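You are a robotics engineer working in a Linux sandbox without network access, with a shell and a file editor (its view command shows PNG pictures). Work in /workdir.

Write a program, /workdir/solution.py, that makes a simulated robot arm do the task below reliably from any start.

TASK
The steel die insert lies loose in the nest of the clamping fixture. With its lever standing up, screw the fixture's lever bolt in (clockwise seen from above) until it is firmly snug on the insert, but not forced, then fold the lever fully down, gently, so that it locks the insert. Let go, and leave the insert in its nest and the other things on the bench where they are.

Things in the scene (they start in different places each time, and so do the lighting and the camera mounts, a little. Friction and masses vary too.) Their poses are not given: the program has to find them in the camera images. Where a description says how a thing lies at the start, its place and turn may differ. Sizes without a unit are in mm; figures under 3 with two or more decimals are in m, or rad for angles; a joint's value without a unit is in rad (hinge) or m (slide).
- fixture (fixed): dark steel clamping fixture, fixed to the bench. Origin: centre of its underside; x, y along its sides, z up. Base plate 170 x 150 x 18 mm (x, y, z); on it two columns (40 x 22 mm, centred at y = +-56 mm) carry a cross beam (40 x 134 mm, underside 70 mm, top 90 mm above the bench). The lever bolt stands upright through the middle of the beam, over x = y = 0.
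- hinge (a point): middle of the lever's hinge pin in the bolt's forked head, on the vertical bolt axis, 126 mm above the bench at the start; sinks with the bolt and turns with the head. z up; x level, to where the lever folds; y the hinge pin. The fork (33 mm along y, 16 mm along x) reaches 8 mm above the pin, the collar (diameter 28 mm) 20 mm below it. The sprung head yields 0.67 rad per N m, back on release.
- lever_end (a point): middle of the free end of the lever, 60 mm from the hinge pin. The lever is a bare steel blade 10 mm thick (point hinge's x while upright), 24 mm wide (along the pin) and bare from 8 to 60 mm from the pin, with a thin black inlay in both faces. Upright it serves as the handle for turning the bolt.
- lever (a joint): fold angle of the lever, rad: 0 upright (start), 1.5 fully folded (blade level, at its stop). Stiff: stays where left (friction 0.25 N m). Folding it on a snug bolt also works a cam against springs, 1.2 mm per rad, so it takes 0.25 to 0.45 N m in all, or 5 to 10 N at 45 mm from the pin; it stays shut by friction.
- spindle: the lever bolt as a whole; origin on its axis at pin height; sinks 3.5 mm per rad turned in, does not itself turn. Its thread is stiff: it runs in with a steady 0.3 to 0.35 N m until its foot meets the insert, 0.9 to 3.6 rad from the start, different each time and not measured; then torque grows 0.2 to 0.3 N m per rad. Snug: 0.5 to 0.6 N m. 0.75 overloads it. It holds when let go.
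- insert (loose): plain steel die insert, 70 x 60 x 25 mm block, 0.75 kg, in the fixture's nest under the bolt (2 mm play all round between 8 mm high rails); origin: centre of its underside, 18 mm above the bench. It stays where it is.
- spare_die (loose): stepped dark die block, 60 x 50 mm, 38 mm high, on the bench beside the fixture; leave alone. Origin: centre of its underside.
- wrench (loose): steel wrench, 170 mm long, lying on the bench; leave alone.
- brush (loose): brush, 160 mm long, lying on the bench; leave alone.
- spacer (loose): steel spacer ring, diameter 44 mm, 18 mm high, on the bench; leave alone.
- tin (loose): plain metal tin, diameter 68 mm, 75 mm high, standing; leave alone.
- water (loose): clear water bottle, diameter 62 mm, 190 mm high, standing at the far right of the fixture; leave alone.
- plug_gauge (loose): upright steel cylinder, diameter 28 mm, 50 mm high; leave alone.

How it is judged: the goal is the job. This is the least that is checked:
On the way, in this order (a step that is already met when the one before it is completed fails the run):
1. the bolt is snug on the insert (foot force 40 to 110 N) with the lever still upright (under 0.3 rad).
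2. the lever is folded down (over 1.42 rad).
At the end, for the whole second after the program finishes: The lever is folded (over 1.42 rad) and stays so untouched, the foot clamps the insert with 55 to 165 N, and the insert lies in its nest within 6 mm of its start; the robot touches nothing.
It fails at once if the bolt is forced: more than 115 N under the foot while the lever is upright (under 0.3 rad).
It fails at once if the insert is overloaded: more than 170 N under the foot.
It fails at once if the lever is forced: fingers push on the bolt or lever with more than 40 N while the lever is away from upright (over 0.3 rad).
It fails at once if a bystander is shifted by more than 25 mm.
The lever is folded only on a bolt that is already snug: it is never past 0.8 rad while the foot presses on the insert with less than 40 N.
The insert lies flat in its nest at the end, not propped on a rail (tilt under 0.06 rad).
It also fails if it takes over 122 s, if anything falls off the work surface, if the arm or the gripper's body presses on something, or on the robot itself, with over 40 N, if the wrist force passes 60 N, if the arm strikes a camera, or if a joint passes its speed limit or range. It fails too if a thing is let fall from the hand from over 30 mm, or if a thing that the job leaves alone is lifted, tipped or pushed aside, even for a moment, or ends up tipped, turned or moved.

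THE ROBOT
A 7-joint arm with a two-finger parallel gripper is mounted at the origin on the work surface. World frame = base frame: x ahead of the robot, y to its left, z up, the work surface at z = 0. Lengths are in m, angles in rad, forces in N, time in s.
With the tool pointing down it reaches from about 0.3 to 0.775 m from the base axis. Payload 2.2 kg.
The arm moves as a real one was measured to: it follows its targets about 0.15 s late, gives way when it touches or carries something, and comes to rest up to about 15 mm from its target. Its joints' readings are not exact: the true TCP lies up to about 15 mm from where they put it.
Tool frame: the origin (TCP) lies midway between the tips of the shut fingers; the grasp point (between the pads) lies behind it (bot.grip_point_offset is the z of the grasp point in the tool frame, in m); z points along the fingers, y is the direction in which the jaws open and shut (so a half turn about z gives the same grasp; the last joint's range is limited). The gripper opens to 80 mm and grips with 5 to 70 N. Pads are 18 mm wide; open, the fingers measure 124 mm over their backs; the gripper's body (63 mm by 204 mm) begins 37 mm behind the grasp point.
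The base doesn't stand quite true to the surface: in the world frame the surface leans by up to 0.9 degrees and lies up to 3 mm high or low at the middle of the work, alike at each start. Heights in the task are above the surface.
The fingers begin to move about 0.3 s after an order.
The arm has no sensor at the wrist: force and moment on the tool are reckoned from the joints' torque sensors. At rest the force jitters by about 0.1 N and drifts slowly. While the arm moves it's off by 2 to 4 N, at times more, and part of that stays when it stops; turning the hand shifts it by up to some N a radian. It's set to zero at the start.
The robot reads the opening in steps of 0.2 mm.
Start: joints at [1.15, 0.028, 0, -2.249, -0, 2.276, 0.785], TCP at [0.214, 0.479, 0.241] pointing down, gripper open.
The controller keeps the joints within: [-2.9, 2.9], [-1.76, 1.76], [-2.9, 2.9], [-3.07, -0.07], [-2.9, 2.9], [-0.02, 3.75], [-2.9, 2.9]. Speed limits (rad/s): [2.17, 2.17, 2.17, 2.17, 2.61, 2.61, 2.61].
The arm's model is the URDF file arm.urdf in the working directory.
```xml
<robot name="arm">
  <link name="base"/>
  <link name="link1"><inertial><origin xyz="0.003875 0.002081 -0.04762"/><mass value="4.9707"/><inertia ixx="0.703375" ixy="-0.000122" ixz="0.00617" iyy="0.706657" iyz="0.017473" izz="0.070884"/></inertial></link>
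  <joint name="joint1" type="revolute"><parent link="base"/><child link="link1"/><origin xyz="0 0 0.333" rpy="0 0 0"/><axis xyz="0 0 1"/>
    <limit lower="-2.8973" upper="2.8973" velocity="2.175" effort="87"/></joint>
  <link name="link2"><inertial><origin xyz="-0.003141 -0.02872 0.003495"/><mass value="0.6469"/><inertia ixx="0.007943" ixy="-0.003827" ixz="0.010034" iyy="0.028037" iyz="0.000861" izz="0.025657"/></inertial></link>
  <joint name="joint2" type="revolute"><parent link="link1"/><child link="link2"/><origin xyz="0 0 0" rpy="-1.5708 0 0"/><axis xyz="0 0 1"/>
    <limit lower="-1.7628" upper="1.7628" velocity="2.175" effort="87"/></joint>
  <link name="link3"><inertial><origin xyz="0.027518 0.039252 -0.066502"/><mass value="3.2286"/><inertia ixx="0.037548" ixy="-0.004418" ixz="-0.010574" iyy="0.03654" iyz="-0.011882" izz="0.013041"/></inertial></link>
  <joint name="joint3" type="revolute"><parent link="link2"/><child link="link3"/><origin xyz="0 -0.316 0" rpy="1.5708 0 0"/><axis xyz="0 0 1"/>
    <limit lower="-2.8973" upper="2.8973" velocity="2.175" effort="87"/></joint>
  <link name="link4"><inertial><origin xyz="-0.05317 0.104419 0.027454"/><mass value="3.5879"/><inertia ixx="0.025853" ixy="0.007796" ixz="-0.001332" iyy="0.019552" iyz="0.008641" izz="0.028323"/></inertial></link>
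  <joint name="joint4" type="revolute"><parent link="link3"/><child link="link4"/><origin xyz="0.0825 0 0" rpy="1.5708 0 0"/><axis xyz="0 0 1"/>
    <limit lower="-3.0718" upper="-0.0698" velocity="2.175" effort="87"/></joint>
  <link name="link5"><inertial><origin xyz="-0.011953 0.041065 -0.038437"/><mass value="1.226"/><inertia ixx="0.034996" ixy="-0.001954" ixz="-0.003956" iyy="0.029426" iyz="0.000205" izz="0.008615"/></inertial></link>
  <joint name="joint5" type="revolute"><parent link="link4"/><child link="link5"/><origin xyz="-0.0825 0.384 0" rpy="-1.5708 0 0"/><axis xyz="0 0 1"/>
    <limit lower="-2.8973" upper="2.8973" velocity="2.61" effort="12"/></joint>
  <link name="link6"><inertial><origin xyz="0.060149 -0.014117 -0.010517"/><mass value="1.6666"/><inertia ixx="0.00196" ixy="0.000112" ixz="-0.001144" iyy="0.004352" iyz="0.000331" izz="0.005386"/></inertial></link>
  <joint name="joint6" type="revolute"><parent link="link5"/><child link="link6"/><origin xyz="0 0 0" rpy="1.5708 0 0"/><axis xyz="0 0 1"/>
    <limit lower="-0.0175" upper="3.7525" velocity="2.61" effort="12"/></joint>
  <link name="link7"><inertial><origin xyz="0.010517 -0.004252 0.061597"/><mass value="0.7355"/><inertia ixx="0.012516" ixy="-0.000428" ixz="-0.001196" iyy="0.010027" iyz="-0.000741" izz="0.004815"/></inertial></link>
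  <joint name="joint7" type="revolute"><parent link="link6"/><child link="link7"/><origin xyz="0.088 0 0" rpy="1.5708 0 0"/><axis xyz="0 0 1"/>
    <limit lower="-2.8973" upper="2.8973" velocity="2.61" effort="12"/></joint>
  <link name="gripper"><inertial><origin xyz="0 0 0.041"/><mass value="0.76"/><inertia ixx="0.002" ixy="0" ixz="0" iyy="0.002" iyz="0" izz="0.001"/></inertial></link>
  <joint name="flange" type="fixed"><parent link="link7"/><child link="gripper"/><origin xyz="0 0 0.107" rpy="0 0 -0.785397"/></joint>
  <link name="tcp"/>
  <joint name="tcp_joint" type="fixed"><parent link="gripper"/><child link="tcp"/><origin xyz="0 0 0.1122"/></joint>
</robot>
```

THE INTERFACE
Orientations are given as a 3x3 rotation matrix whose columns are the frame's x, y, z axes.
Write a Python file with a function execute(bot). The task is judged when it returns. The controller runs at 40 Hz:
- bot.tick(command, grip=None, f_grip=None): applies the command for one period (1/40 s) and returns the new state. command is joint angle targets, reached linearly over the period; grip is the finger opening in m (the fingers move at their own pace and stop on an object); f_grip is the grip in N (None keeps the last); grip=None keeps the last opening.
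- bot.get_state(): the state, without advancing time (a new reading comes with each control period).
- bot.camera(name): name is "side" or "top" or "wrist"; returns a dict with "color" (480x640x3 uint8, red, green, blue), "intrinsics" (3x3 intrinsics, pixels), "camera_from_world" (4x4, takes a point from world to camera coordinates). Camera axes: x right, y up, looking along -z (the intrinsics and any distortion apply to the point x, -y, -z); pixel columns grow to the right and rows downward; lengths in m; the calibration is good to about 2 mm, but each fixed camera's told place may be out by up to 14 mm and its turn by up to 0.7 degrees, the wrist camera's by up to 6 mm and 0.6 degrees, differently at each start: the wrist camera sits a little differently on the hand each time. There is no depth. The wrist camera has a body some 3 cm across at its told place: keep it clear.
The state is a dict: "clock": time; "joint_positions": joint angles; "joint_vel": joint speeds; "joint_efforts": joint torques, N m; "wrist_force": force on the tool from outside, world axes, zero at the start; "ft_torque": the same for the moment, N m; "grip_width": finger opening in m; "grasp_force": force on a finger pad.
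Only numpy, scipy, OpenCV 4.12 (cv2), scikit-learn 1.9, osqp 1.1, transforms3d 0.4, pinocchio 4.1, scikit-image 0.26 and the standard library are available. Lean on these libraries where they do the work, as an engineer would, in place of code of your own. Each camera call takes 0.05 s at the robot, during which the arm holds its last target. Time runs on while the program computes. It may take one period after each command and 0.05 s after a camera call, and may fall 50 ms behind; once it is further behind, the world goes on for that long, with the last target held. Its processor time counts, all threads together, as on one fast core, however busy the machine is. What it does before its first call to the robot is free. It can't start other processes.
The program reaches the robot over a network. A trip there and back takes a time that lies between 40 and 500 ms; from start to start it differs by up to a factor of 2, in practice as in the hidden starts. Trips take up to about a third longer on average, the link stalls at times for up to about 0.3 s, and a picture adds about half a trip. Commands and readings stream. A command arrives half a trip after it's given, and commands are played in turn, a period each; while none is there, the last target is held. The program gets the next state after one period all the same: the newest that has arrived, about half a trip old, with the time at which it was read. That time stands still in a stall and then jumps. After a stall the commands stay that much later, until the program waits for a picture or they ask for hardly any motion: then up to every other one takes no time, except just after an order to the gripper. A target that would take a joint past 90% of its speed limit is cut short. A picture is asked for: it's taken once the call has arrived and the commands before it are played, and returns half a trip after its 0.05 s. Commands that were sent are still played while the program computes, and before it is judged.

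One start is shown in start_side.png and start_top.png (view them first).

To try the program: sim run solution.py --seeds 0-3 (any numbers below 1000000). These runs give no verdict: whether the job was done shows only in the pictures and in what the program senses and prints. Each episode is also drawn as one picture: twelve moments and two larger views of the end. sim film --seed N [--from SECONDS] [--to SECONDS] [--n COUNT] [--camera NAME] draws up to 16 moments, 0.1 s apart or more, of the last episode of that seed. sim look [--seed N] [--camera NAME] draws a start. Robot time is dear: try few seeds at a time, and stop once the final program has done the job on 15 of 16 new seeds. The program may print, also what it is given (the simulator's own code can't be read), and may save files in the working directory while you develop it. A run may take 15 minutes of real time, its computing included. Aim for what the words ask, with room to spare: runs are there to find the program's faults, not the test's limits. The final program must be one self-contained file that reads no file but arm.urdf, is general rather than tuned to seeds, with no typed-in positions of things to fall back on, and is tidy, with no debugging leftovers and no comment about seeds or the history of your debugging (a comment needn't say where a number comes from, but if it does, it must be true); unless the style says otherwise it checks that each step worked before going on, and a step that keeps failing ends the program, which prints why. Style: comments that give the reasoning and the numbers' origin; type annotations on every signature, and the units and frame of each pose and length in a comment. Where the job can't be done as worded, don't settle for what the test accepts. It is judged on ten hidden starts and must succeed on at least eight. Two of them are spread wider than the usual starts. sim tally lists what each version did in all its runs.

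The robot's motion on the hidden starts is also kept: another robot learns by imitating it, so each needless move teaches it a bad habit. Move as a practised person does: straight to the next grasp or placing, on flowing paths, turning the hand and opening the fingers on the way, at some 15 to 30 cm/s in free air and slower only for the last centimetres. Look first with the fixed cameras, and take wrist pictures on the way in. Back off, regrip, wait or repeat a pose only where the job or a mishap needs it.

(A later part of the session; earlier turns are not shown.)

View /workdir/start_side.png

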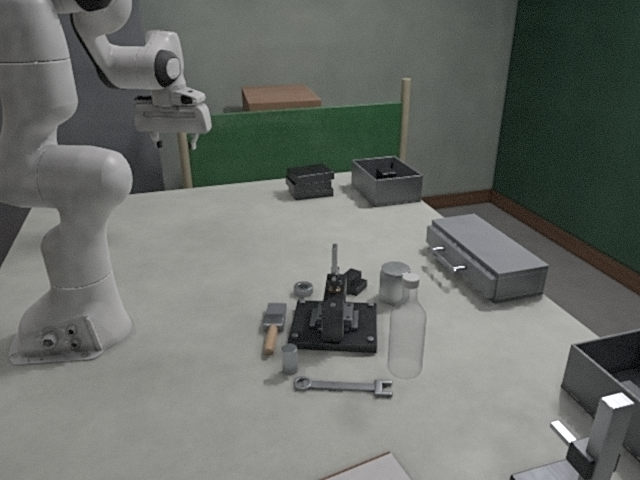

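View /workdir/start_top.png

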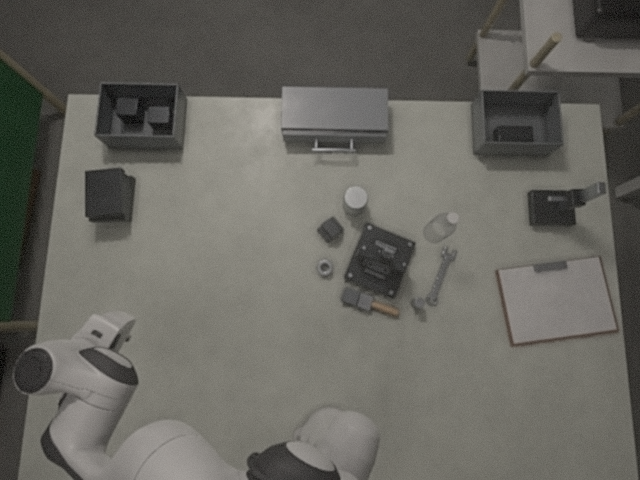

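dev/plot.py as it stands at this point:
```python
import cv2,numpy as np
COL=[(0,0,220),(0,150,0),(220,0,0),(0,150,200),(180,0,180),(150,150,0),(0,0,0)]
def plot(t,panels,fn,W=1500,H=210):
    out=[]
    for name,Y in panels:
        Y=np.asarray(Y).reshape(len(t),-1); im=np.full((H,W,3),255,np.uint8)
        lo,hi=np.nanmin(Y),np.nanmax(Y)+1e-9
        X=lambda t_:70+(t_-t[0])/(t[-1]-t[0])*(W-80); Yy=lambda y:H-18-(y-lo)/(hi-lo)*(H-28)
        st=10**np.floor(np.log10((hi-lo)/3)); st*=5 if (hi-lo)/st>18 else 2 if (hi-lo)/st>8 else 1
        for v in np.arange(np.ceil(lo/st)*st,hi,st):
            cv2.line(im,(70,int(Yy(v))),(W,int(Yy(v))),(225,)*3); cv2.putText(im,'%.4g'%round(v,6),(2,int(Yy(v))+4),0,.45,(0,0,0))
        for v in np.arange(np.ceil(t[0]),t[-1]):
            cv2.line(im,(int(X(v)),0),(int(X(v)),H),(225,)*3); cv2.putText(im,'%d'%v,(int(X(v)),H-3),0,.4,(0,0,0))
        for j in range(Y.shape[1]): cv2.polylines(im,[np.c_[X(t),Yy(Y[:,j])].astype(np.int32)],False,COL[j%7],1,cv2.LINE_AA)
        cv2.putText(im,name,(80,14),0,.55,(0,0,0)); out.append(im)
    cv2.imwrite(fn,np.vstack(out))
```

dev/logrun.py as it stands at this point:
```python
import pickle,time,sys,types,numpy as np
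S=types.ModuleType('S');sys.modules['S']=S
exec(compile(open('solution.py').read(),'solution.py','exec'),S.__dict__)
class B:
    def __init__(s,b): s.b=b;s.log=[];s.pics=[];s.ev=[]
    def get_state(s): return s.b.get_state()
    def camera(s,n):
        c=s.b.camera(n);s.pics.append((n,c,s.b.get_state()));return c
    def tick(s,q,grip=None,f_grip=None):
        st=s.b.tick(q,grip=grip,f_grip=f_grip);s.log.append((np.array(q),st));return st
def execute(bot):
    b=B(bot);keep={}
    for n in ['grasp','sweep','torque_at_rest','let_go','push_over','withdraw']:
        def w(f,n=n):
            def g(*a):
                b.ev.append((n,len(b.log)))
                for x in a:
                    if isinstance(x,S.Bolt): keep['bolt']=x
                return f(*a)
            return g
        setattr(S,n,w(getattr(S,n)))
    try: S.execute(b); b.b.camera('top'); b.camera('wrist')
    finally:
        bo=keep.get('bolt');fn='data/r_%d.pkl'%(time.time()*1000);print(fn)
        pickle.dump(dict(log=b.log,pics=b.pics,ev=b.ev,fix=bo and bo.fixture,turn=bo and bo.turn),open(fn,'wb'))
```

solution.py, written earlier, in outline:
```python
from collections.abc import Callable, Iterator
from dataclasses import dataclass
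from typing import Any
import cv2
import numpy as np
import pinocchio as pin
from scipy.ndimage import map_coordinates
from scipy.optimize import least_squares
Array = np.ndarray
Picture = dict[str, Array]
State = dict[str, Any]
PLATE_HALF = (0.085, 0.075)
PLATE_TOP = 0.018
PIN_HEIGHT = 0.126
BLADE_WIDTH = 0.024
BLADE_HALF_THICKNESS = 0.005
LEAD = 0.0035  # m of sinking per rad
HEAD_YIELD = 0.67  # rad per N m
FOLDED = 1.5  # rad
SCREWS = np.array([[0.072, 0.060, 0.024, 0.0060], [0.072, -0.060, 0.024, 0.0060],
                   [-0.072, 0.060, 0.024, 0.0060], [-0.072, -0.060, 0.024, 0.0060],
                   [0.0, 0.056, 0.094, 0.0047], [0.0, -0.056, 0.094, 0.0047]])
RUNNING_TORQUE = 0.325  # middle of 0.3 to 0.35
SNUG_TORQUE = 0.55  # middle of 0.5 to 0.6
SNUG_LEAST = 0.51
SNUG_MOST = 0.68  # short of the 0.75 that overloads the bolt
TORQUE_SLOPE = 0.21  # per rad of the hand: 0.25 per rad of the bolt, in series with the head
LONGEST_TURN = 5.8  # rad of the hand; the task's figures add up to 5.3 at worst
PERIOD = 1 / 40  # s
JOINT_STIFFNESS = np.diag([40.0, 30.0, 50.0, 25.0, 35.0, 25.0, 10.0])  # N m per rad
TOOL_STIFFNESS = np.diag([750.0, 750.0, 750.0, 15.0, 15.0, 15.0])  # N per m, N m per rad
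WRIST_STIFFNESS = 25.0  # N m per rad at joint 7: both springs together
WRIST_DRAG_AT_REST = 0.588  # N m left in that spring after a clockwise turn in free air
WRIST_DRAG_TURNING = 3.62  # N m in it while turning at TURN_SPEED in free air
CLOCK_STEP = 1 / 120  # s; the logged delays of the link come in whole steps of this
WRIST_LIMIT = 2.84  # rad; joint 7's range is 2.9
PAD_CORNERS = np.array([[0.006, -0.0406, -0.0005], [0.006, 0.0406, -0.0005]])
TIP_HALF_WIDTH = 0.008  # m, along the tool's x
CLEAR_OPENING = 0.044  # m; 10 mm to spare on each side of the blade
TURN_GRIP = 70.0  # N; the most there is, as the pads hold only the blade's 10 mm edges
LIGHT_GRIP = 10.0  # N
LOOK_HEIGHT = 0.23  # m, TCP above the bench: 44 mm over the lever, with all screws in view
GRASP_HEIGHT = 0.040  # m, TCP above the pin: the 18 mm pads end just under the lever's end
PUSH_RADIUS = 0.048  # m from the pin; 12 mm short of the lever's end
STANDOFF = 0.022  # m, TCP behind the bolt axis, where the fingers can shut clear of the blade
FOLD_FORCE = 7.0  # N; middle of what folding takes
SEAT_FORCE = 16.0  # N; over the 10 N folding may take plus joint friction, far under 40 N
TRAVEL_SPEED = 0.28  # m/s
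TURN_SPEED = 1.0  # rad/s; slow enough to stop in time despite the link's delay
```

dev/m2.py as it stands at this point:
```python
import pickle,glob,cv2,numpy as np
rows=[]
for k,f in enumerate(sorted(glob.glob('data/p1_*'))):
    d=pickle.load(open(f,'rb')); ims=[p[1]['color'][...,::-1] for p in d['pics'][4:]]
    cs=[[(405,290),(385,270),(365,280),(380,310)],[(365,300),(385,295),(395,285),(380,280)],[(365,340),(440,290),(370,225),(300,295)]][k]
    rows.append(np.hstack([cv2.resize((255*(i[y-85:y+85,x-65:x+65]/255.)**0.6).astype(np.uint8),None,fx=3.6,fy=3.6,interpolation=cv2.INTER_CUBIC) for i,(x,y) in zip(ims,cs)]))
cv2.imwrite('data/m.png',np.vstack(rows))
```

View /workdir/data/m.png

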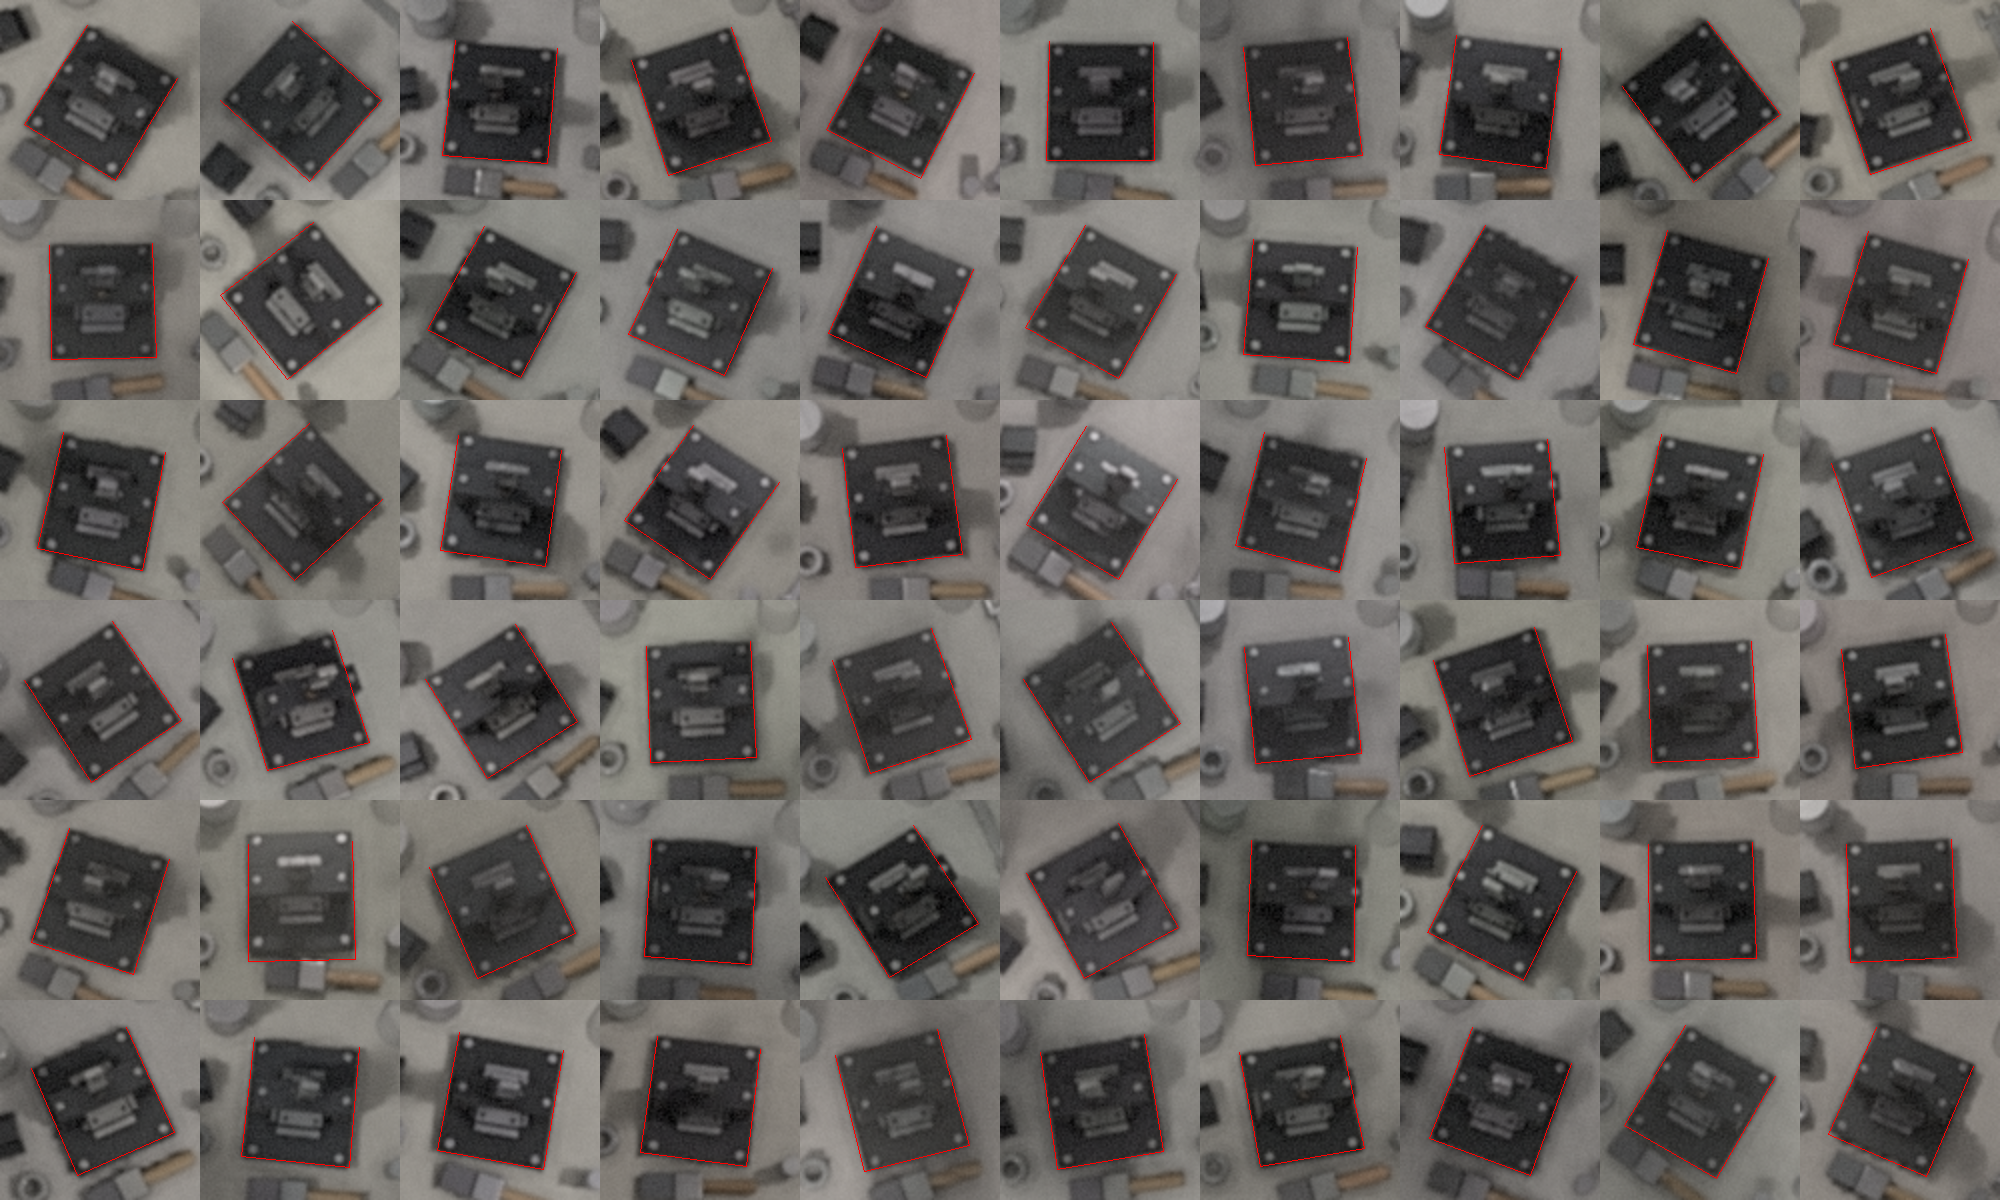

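```bash
cd /workdir; cat > dev/a3.py <<'E'
import sys;sys.path[:0]=['.','dev']
import solution as S,pickle,glob,cv2,numpy as np
from plot import plot
np.set_printoptions(precision=4,suppress=True,linewidth=200)
class Fake:
    def get_state(s): return {'joint_positions':np.array([1.15,0.028,0,-2.249,0,2.276,.785])}
arm=S.Arm(Fake())
for k,f in enumerate(sorted(glob.glob('data/r_*'))[-int(sys.argv[1]):]):
    d=pickle.load(open(f,'rb'));L=d['log'];g=lambda k:np.array([s[k] for _,s in L]);qc=np.array([q for q,_ in L]);q=g('joint_positions');t=g('clock');v=g('joint_vel')
    print(f,[(n,round(t[min(i,len(t)-1)],2)) for n,i in d['ev']])
    sp=[];P=[];Pc=[];Fi=np.linalg.inv(d['fix'])
    for c,(_,s) in zip(qc,L):
        arm.joints=c;arm.state=s;sp.append(arm.wrist_spring());T=Fi@arm.hand();P.append(np.r_[T[:3,3],T[:2,2]]);Pc.append((Fi@arm.forward(c))[:3,3])
    sp=np.array(sp);P=np.array(P);Pc=np.array(Pc);qu=25*S.TURN_SPEED/120;ok=np.abs(v[:,6]-S.TURN_SPEED)<.02
    gauge=np.where(ok,.25+(sp-S.WRIST_DRAG_TURNING-.25)%qu,.25);rest=np.where(np.abs(v[:,6])<.02,np.clip(sp-.588,.25,.7),.25)
    i=d['ev'][0][1];sl=slice(i,None)
    plot(t[sl],[('gauge mod, rest',np.c_[gauge,rest][sl]),('v7',np.clip(v[sl,6],.9,1.1)),('xy mm',np.c_[P[:,:2],Pc[:,:2]][sl]*1e3),('z',np.c_[P[:,2],Pc[:,2]][sl]*1e3),('F',g('wrist_force')[sl]),('Tz,eff7-Tz,tilt*10',np.c_[g('ft_torque')[:,2],g('joint_efforts')[:,6]-g('ft_torque')[:,2],P[:,3:]*10][sl]),('w,f',np.c_[g('grip_width')*1e3,g('grasp_force')][sl])],f'data/a{k}.png')
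    cv2.imwrite(f'data/v{k}.png',np.hstack([p[1]['color'][...,::-1] for p in d['pics'][1:]]))
E
sim run dev/logrun.py --seeds 0; python dev/a3.py 1
```

View /workdir/data/a0.png

```text
seed 0: ran (18.31 s, 0.2 s of it while the program computed)
  peaks (forces smoothed over 0.04 s; joint_speed as a share of its limit): {'wrist_N': 19.71, 'joint_speed': 0.5}
  printed:
    Bolt turned in 3.23 rad, torque 0.595 N m.
    Lever at 1.526 rad, load 14.9
    data/r_1799223077538.pkl
seed 0 drawn, picture: /workdir/pics/film_6_0.png
1 run
data/r_1799223077538.pkl [('grasp', np.float64(3.77)), ('sweep', np.float64(5.54)), ('torque_at_rest', np.float64(9.44)), ('let_go', np.float64(10.16)), ('push_over', np.float64(11.14)), ('withdraw', np.float64(15.47))]
```

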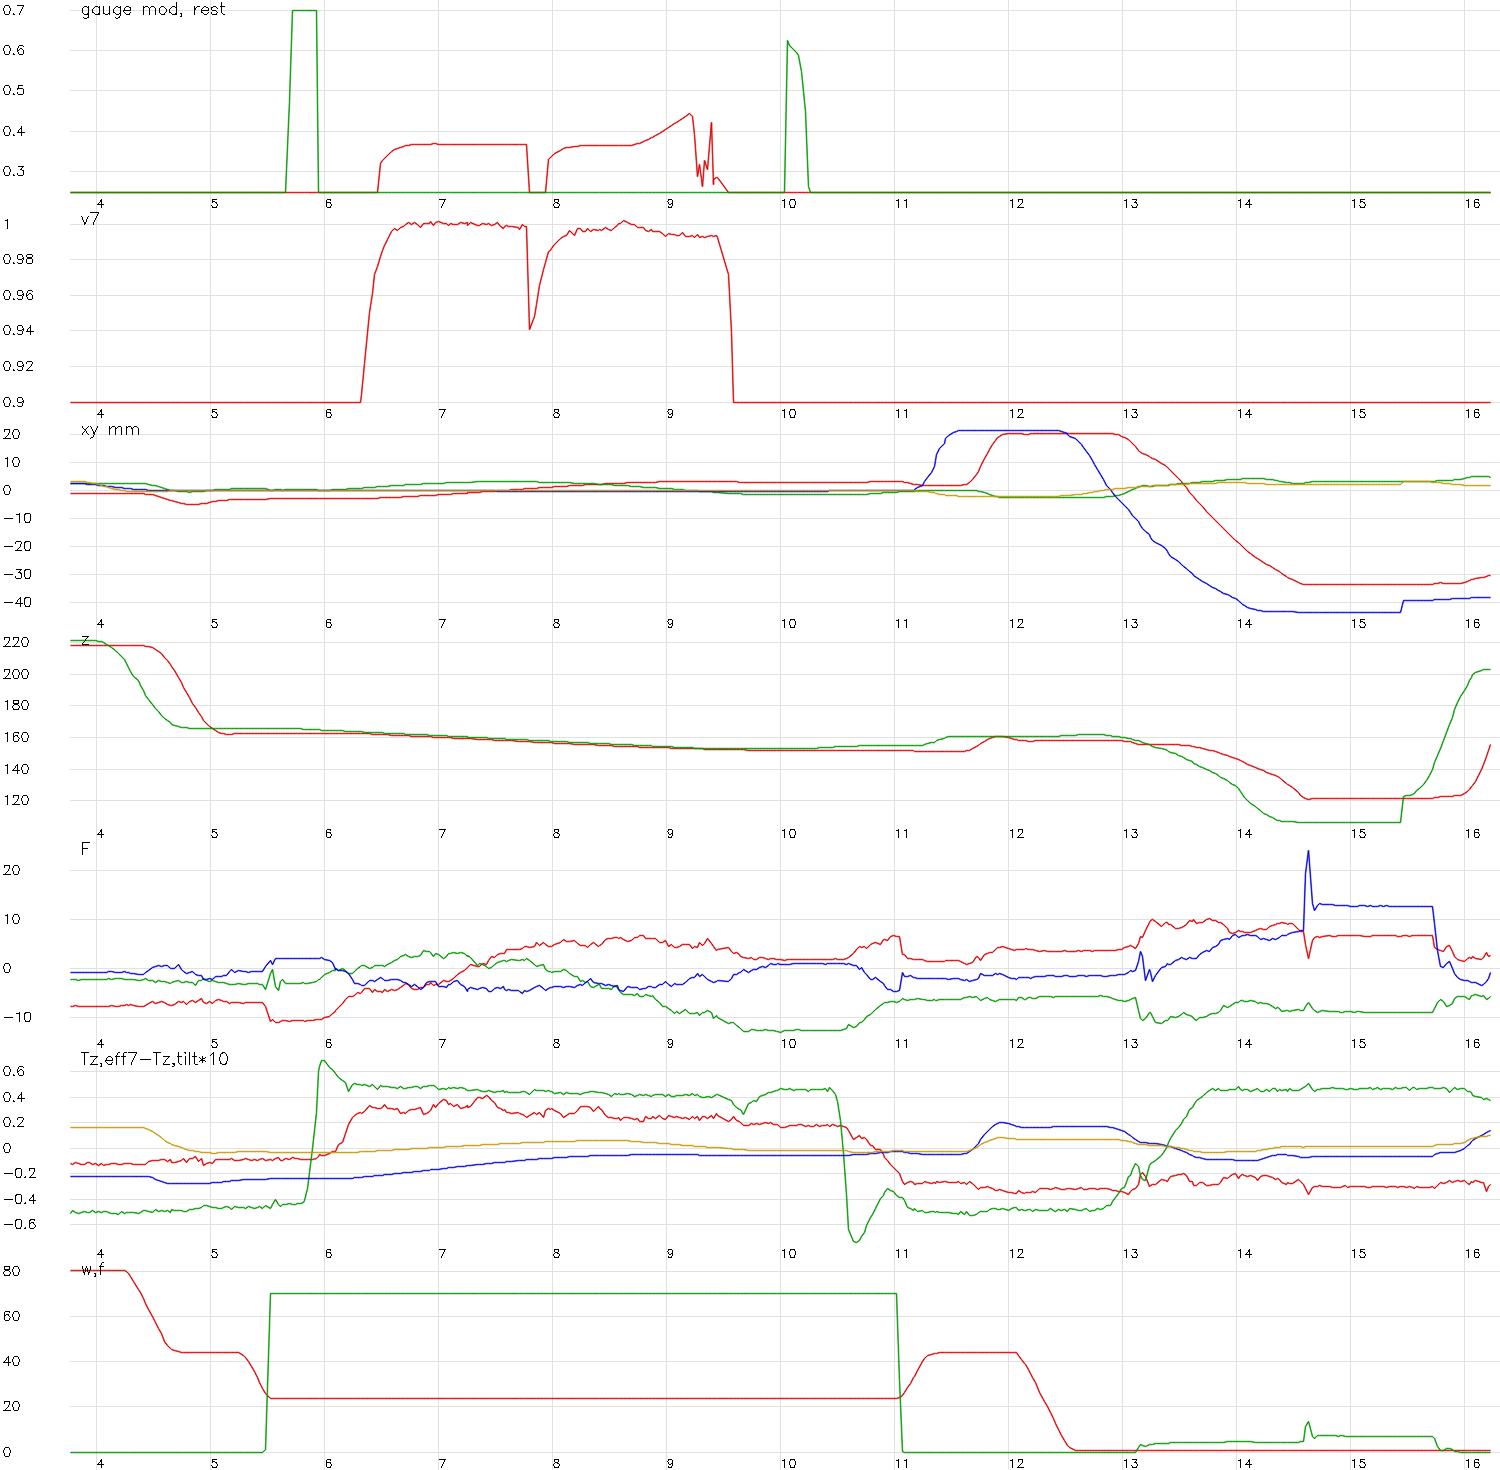

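View /workdir/pics/film_6_0.png

View /workdir/data/v0.png

```bash
cd /workdir; sim film --seed 0 --from 9.5 --to 15.5 --n 16 --camera wrist
```

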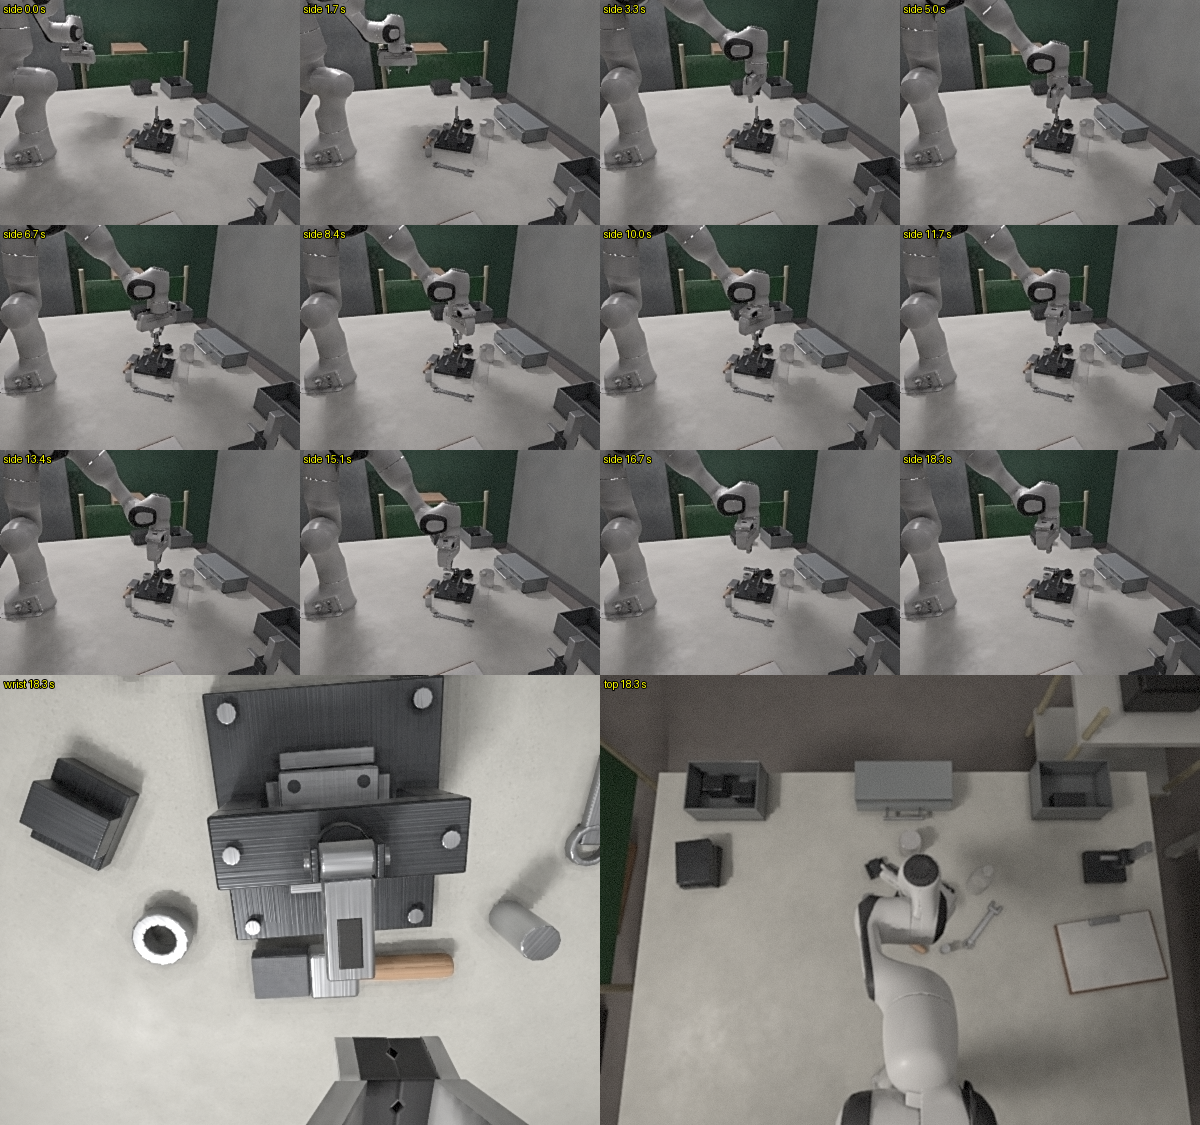

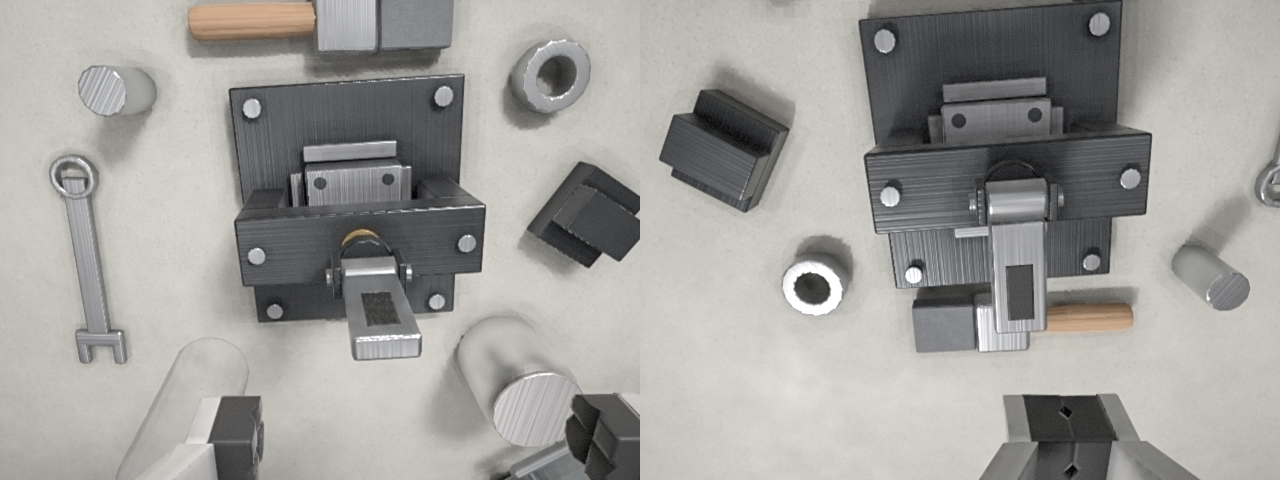

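```text
picture: /workdir/pics/part_0_0.png
```

View /workdir/pics/part_0_0.png

```bash
cd /workdir; cat > dev/a4.py <<'E'
import sys;sys.path[:0]=['.','dev']
import solution as S,pickle,glob,cv2,numpy as np
from scipy.optimize import minimize
from scipy.ndimage import map_coordinates
np.set_printoptions(precision=4,suppress=True,linewidth=200)
class Fake:
    def get_state(s): return {'joint_positions':np.array([1.15,0.028,0,-2.249,0,2.276,.785])}
arm=S.Arm(Fake());ims=[]
S.true_camera=lambda p,h:p['camera_from_world']
# independent check of head turn and fold angle from the last wrist picture
for f in sorted(glob.glob('data/r_*'))[-int(sys.argv[1]):]:
    d=pickle.load(open(f,'rb'));_,c,s=d['pics'][-1];F=S.fit_fixture(c,None,d['fix'])
    im=c['color'][...,::-1].copy()
    if F is None: print(f,'no fit');ims.append(im);continue
    T=c['camera_from_world']@F;g=cv2.GaussianBlur(S.log_grey(c),(0,0),.8)
    def pts(x,P): return S.project(c['intrinsics'],T@S.Bolt(np.eye(4),x[0]).hinge()@S.transform(np.array([0,0,0,0,x[1],0])),P)
    u=np.linspace(.012,.056,20);w=np.linspace(-.010,.010,10)
    def edge(e): return np.array([[-.005,s_*(.012+e),z] for s_ in(1,-1) for z in u])
    def sc(x):
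        a,b=pts(x,edge(-.0008)),pts(x,edge(.0008));return np.minimum(np.abs(map_coordinates(g,a[:,::-1].T,order=1)-map_coordinates(g,b[:,::-1].T,order=1)),.5).mean()
    ds=np.arange(-.2,.2,.004);dt=ds[np.argmax([sc([d['turn']+a,1.5]) for a in ds])];print(f,'turn',round(d['turn'],3),'seen-est',round(dt,3))
    for ang,col in((1.5,(0,0,255)),(1.3,(255,0,0))):
        cv2.polylines(im,[(pts([d['turn']+dt,ang],np.array([[-.005,.012,.008],[-.005,.012,.06],[-.005,-.012,.06],[-.005,-.012,.008]]))*16).astype(np.int32)],False,col,1,cv2.LINE_AA,4)
    ims.append(im)
ims=[i[100:400,220:520] for i in ims];ims=[cv2.resize(i,None,fx=1.6,fy=1.6,interpolation=cv2.INTER_CUBIC) for i in ims]
while len(ims)%4: ims.append(ims[0]*0)
cv2.imwrite('data/m.png',np.vstack([np.hstack(ims[i:i+4]) for i in range(0,len(ims),4)]))
E
python dev/a4.py 1
```

View /workdir/data/m.png

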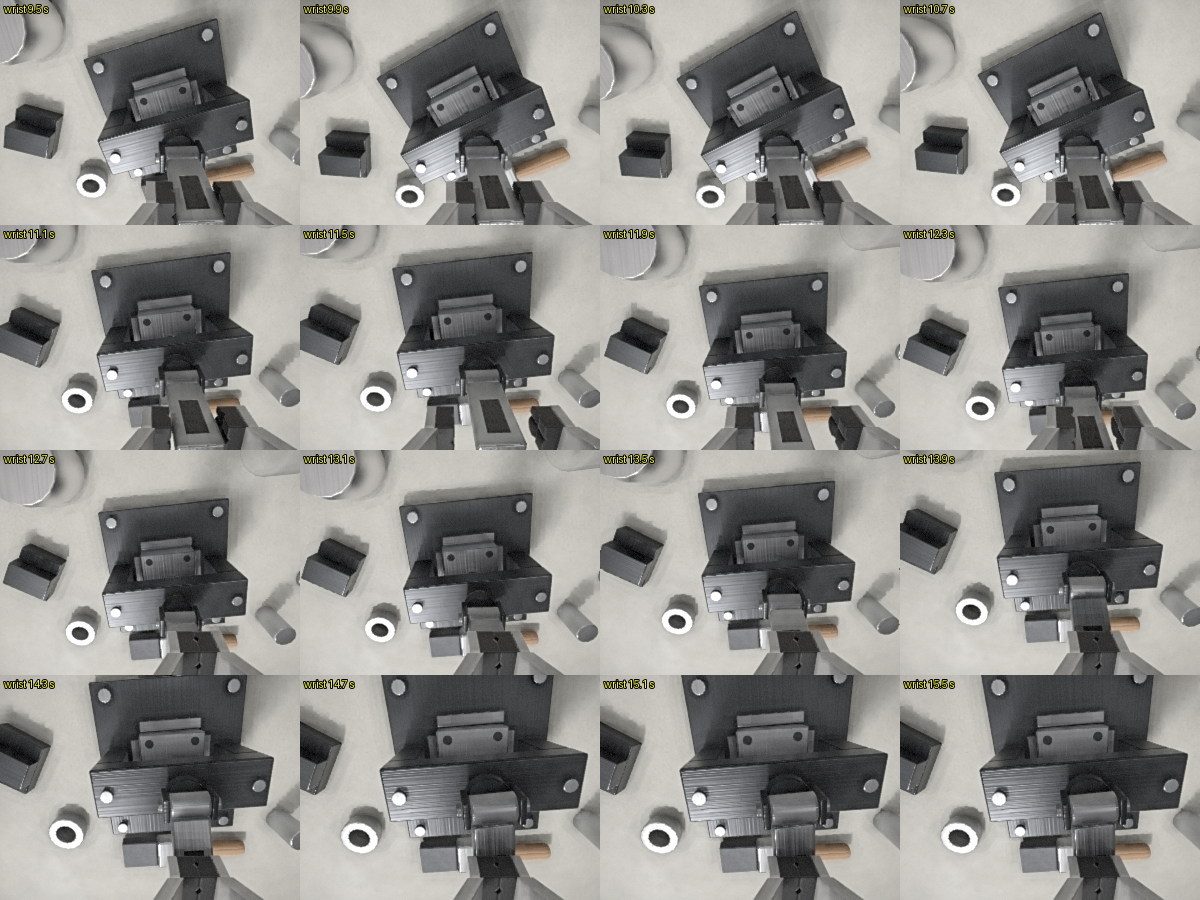

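```text
data/r_1799223077538.pkl turn 3.229 seen-est -0.06
```

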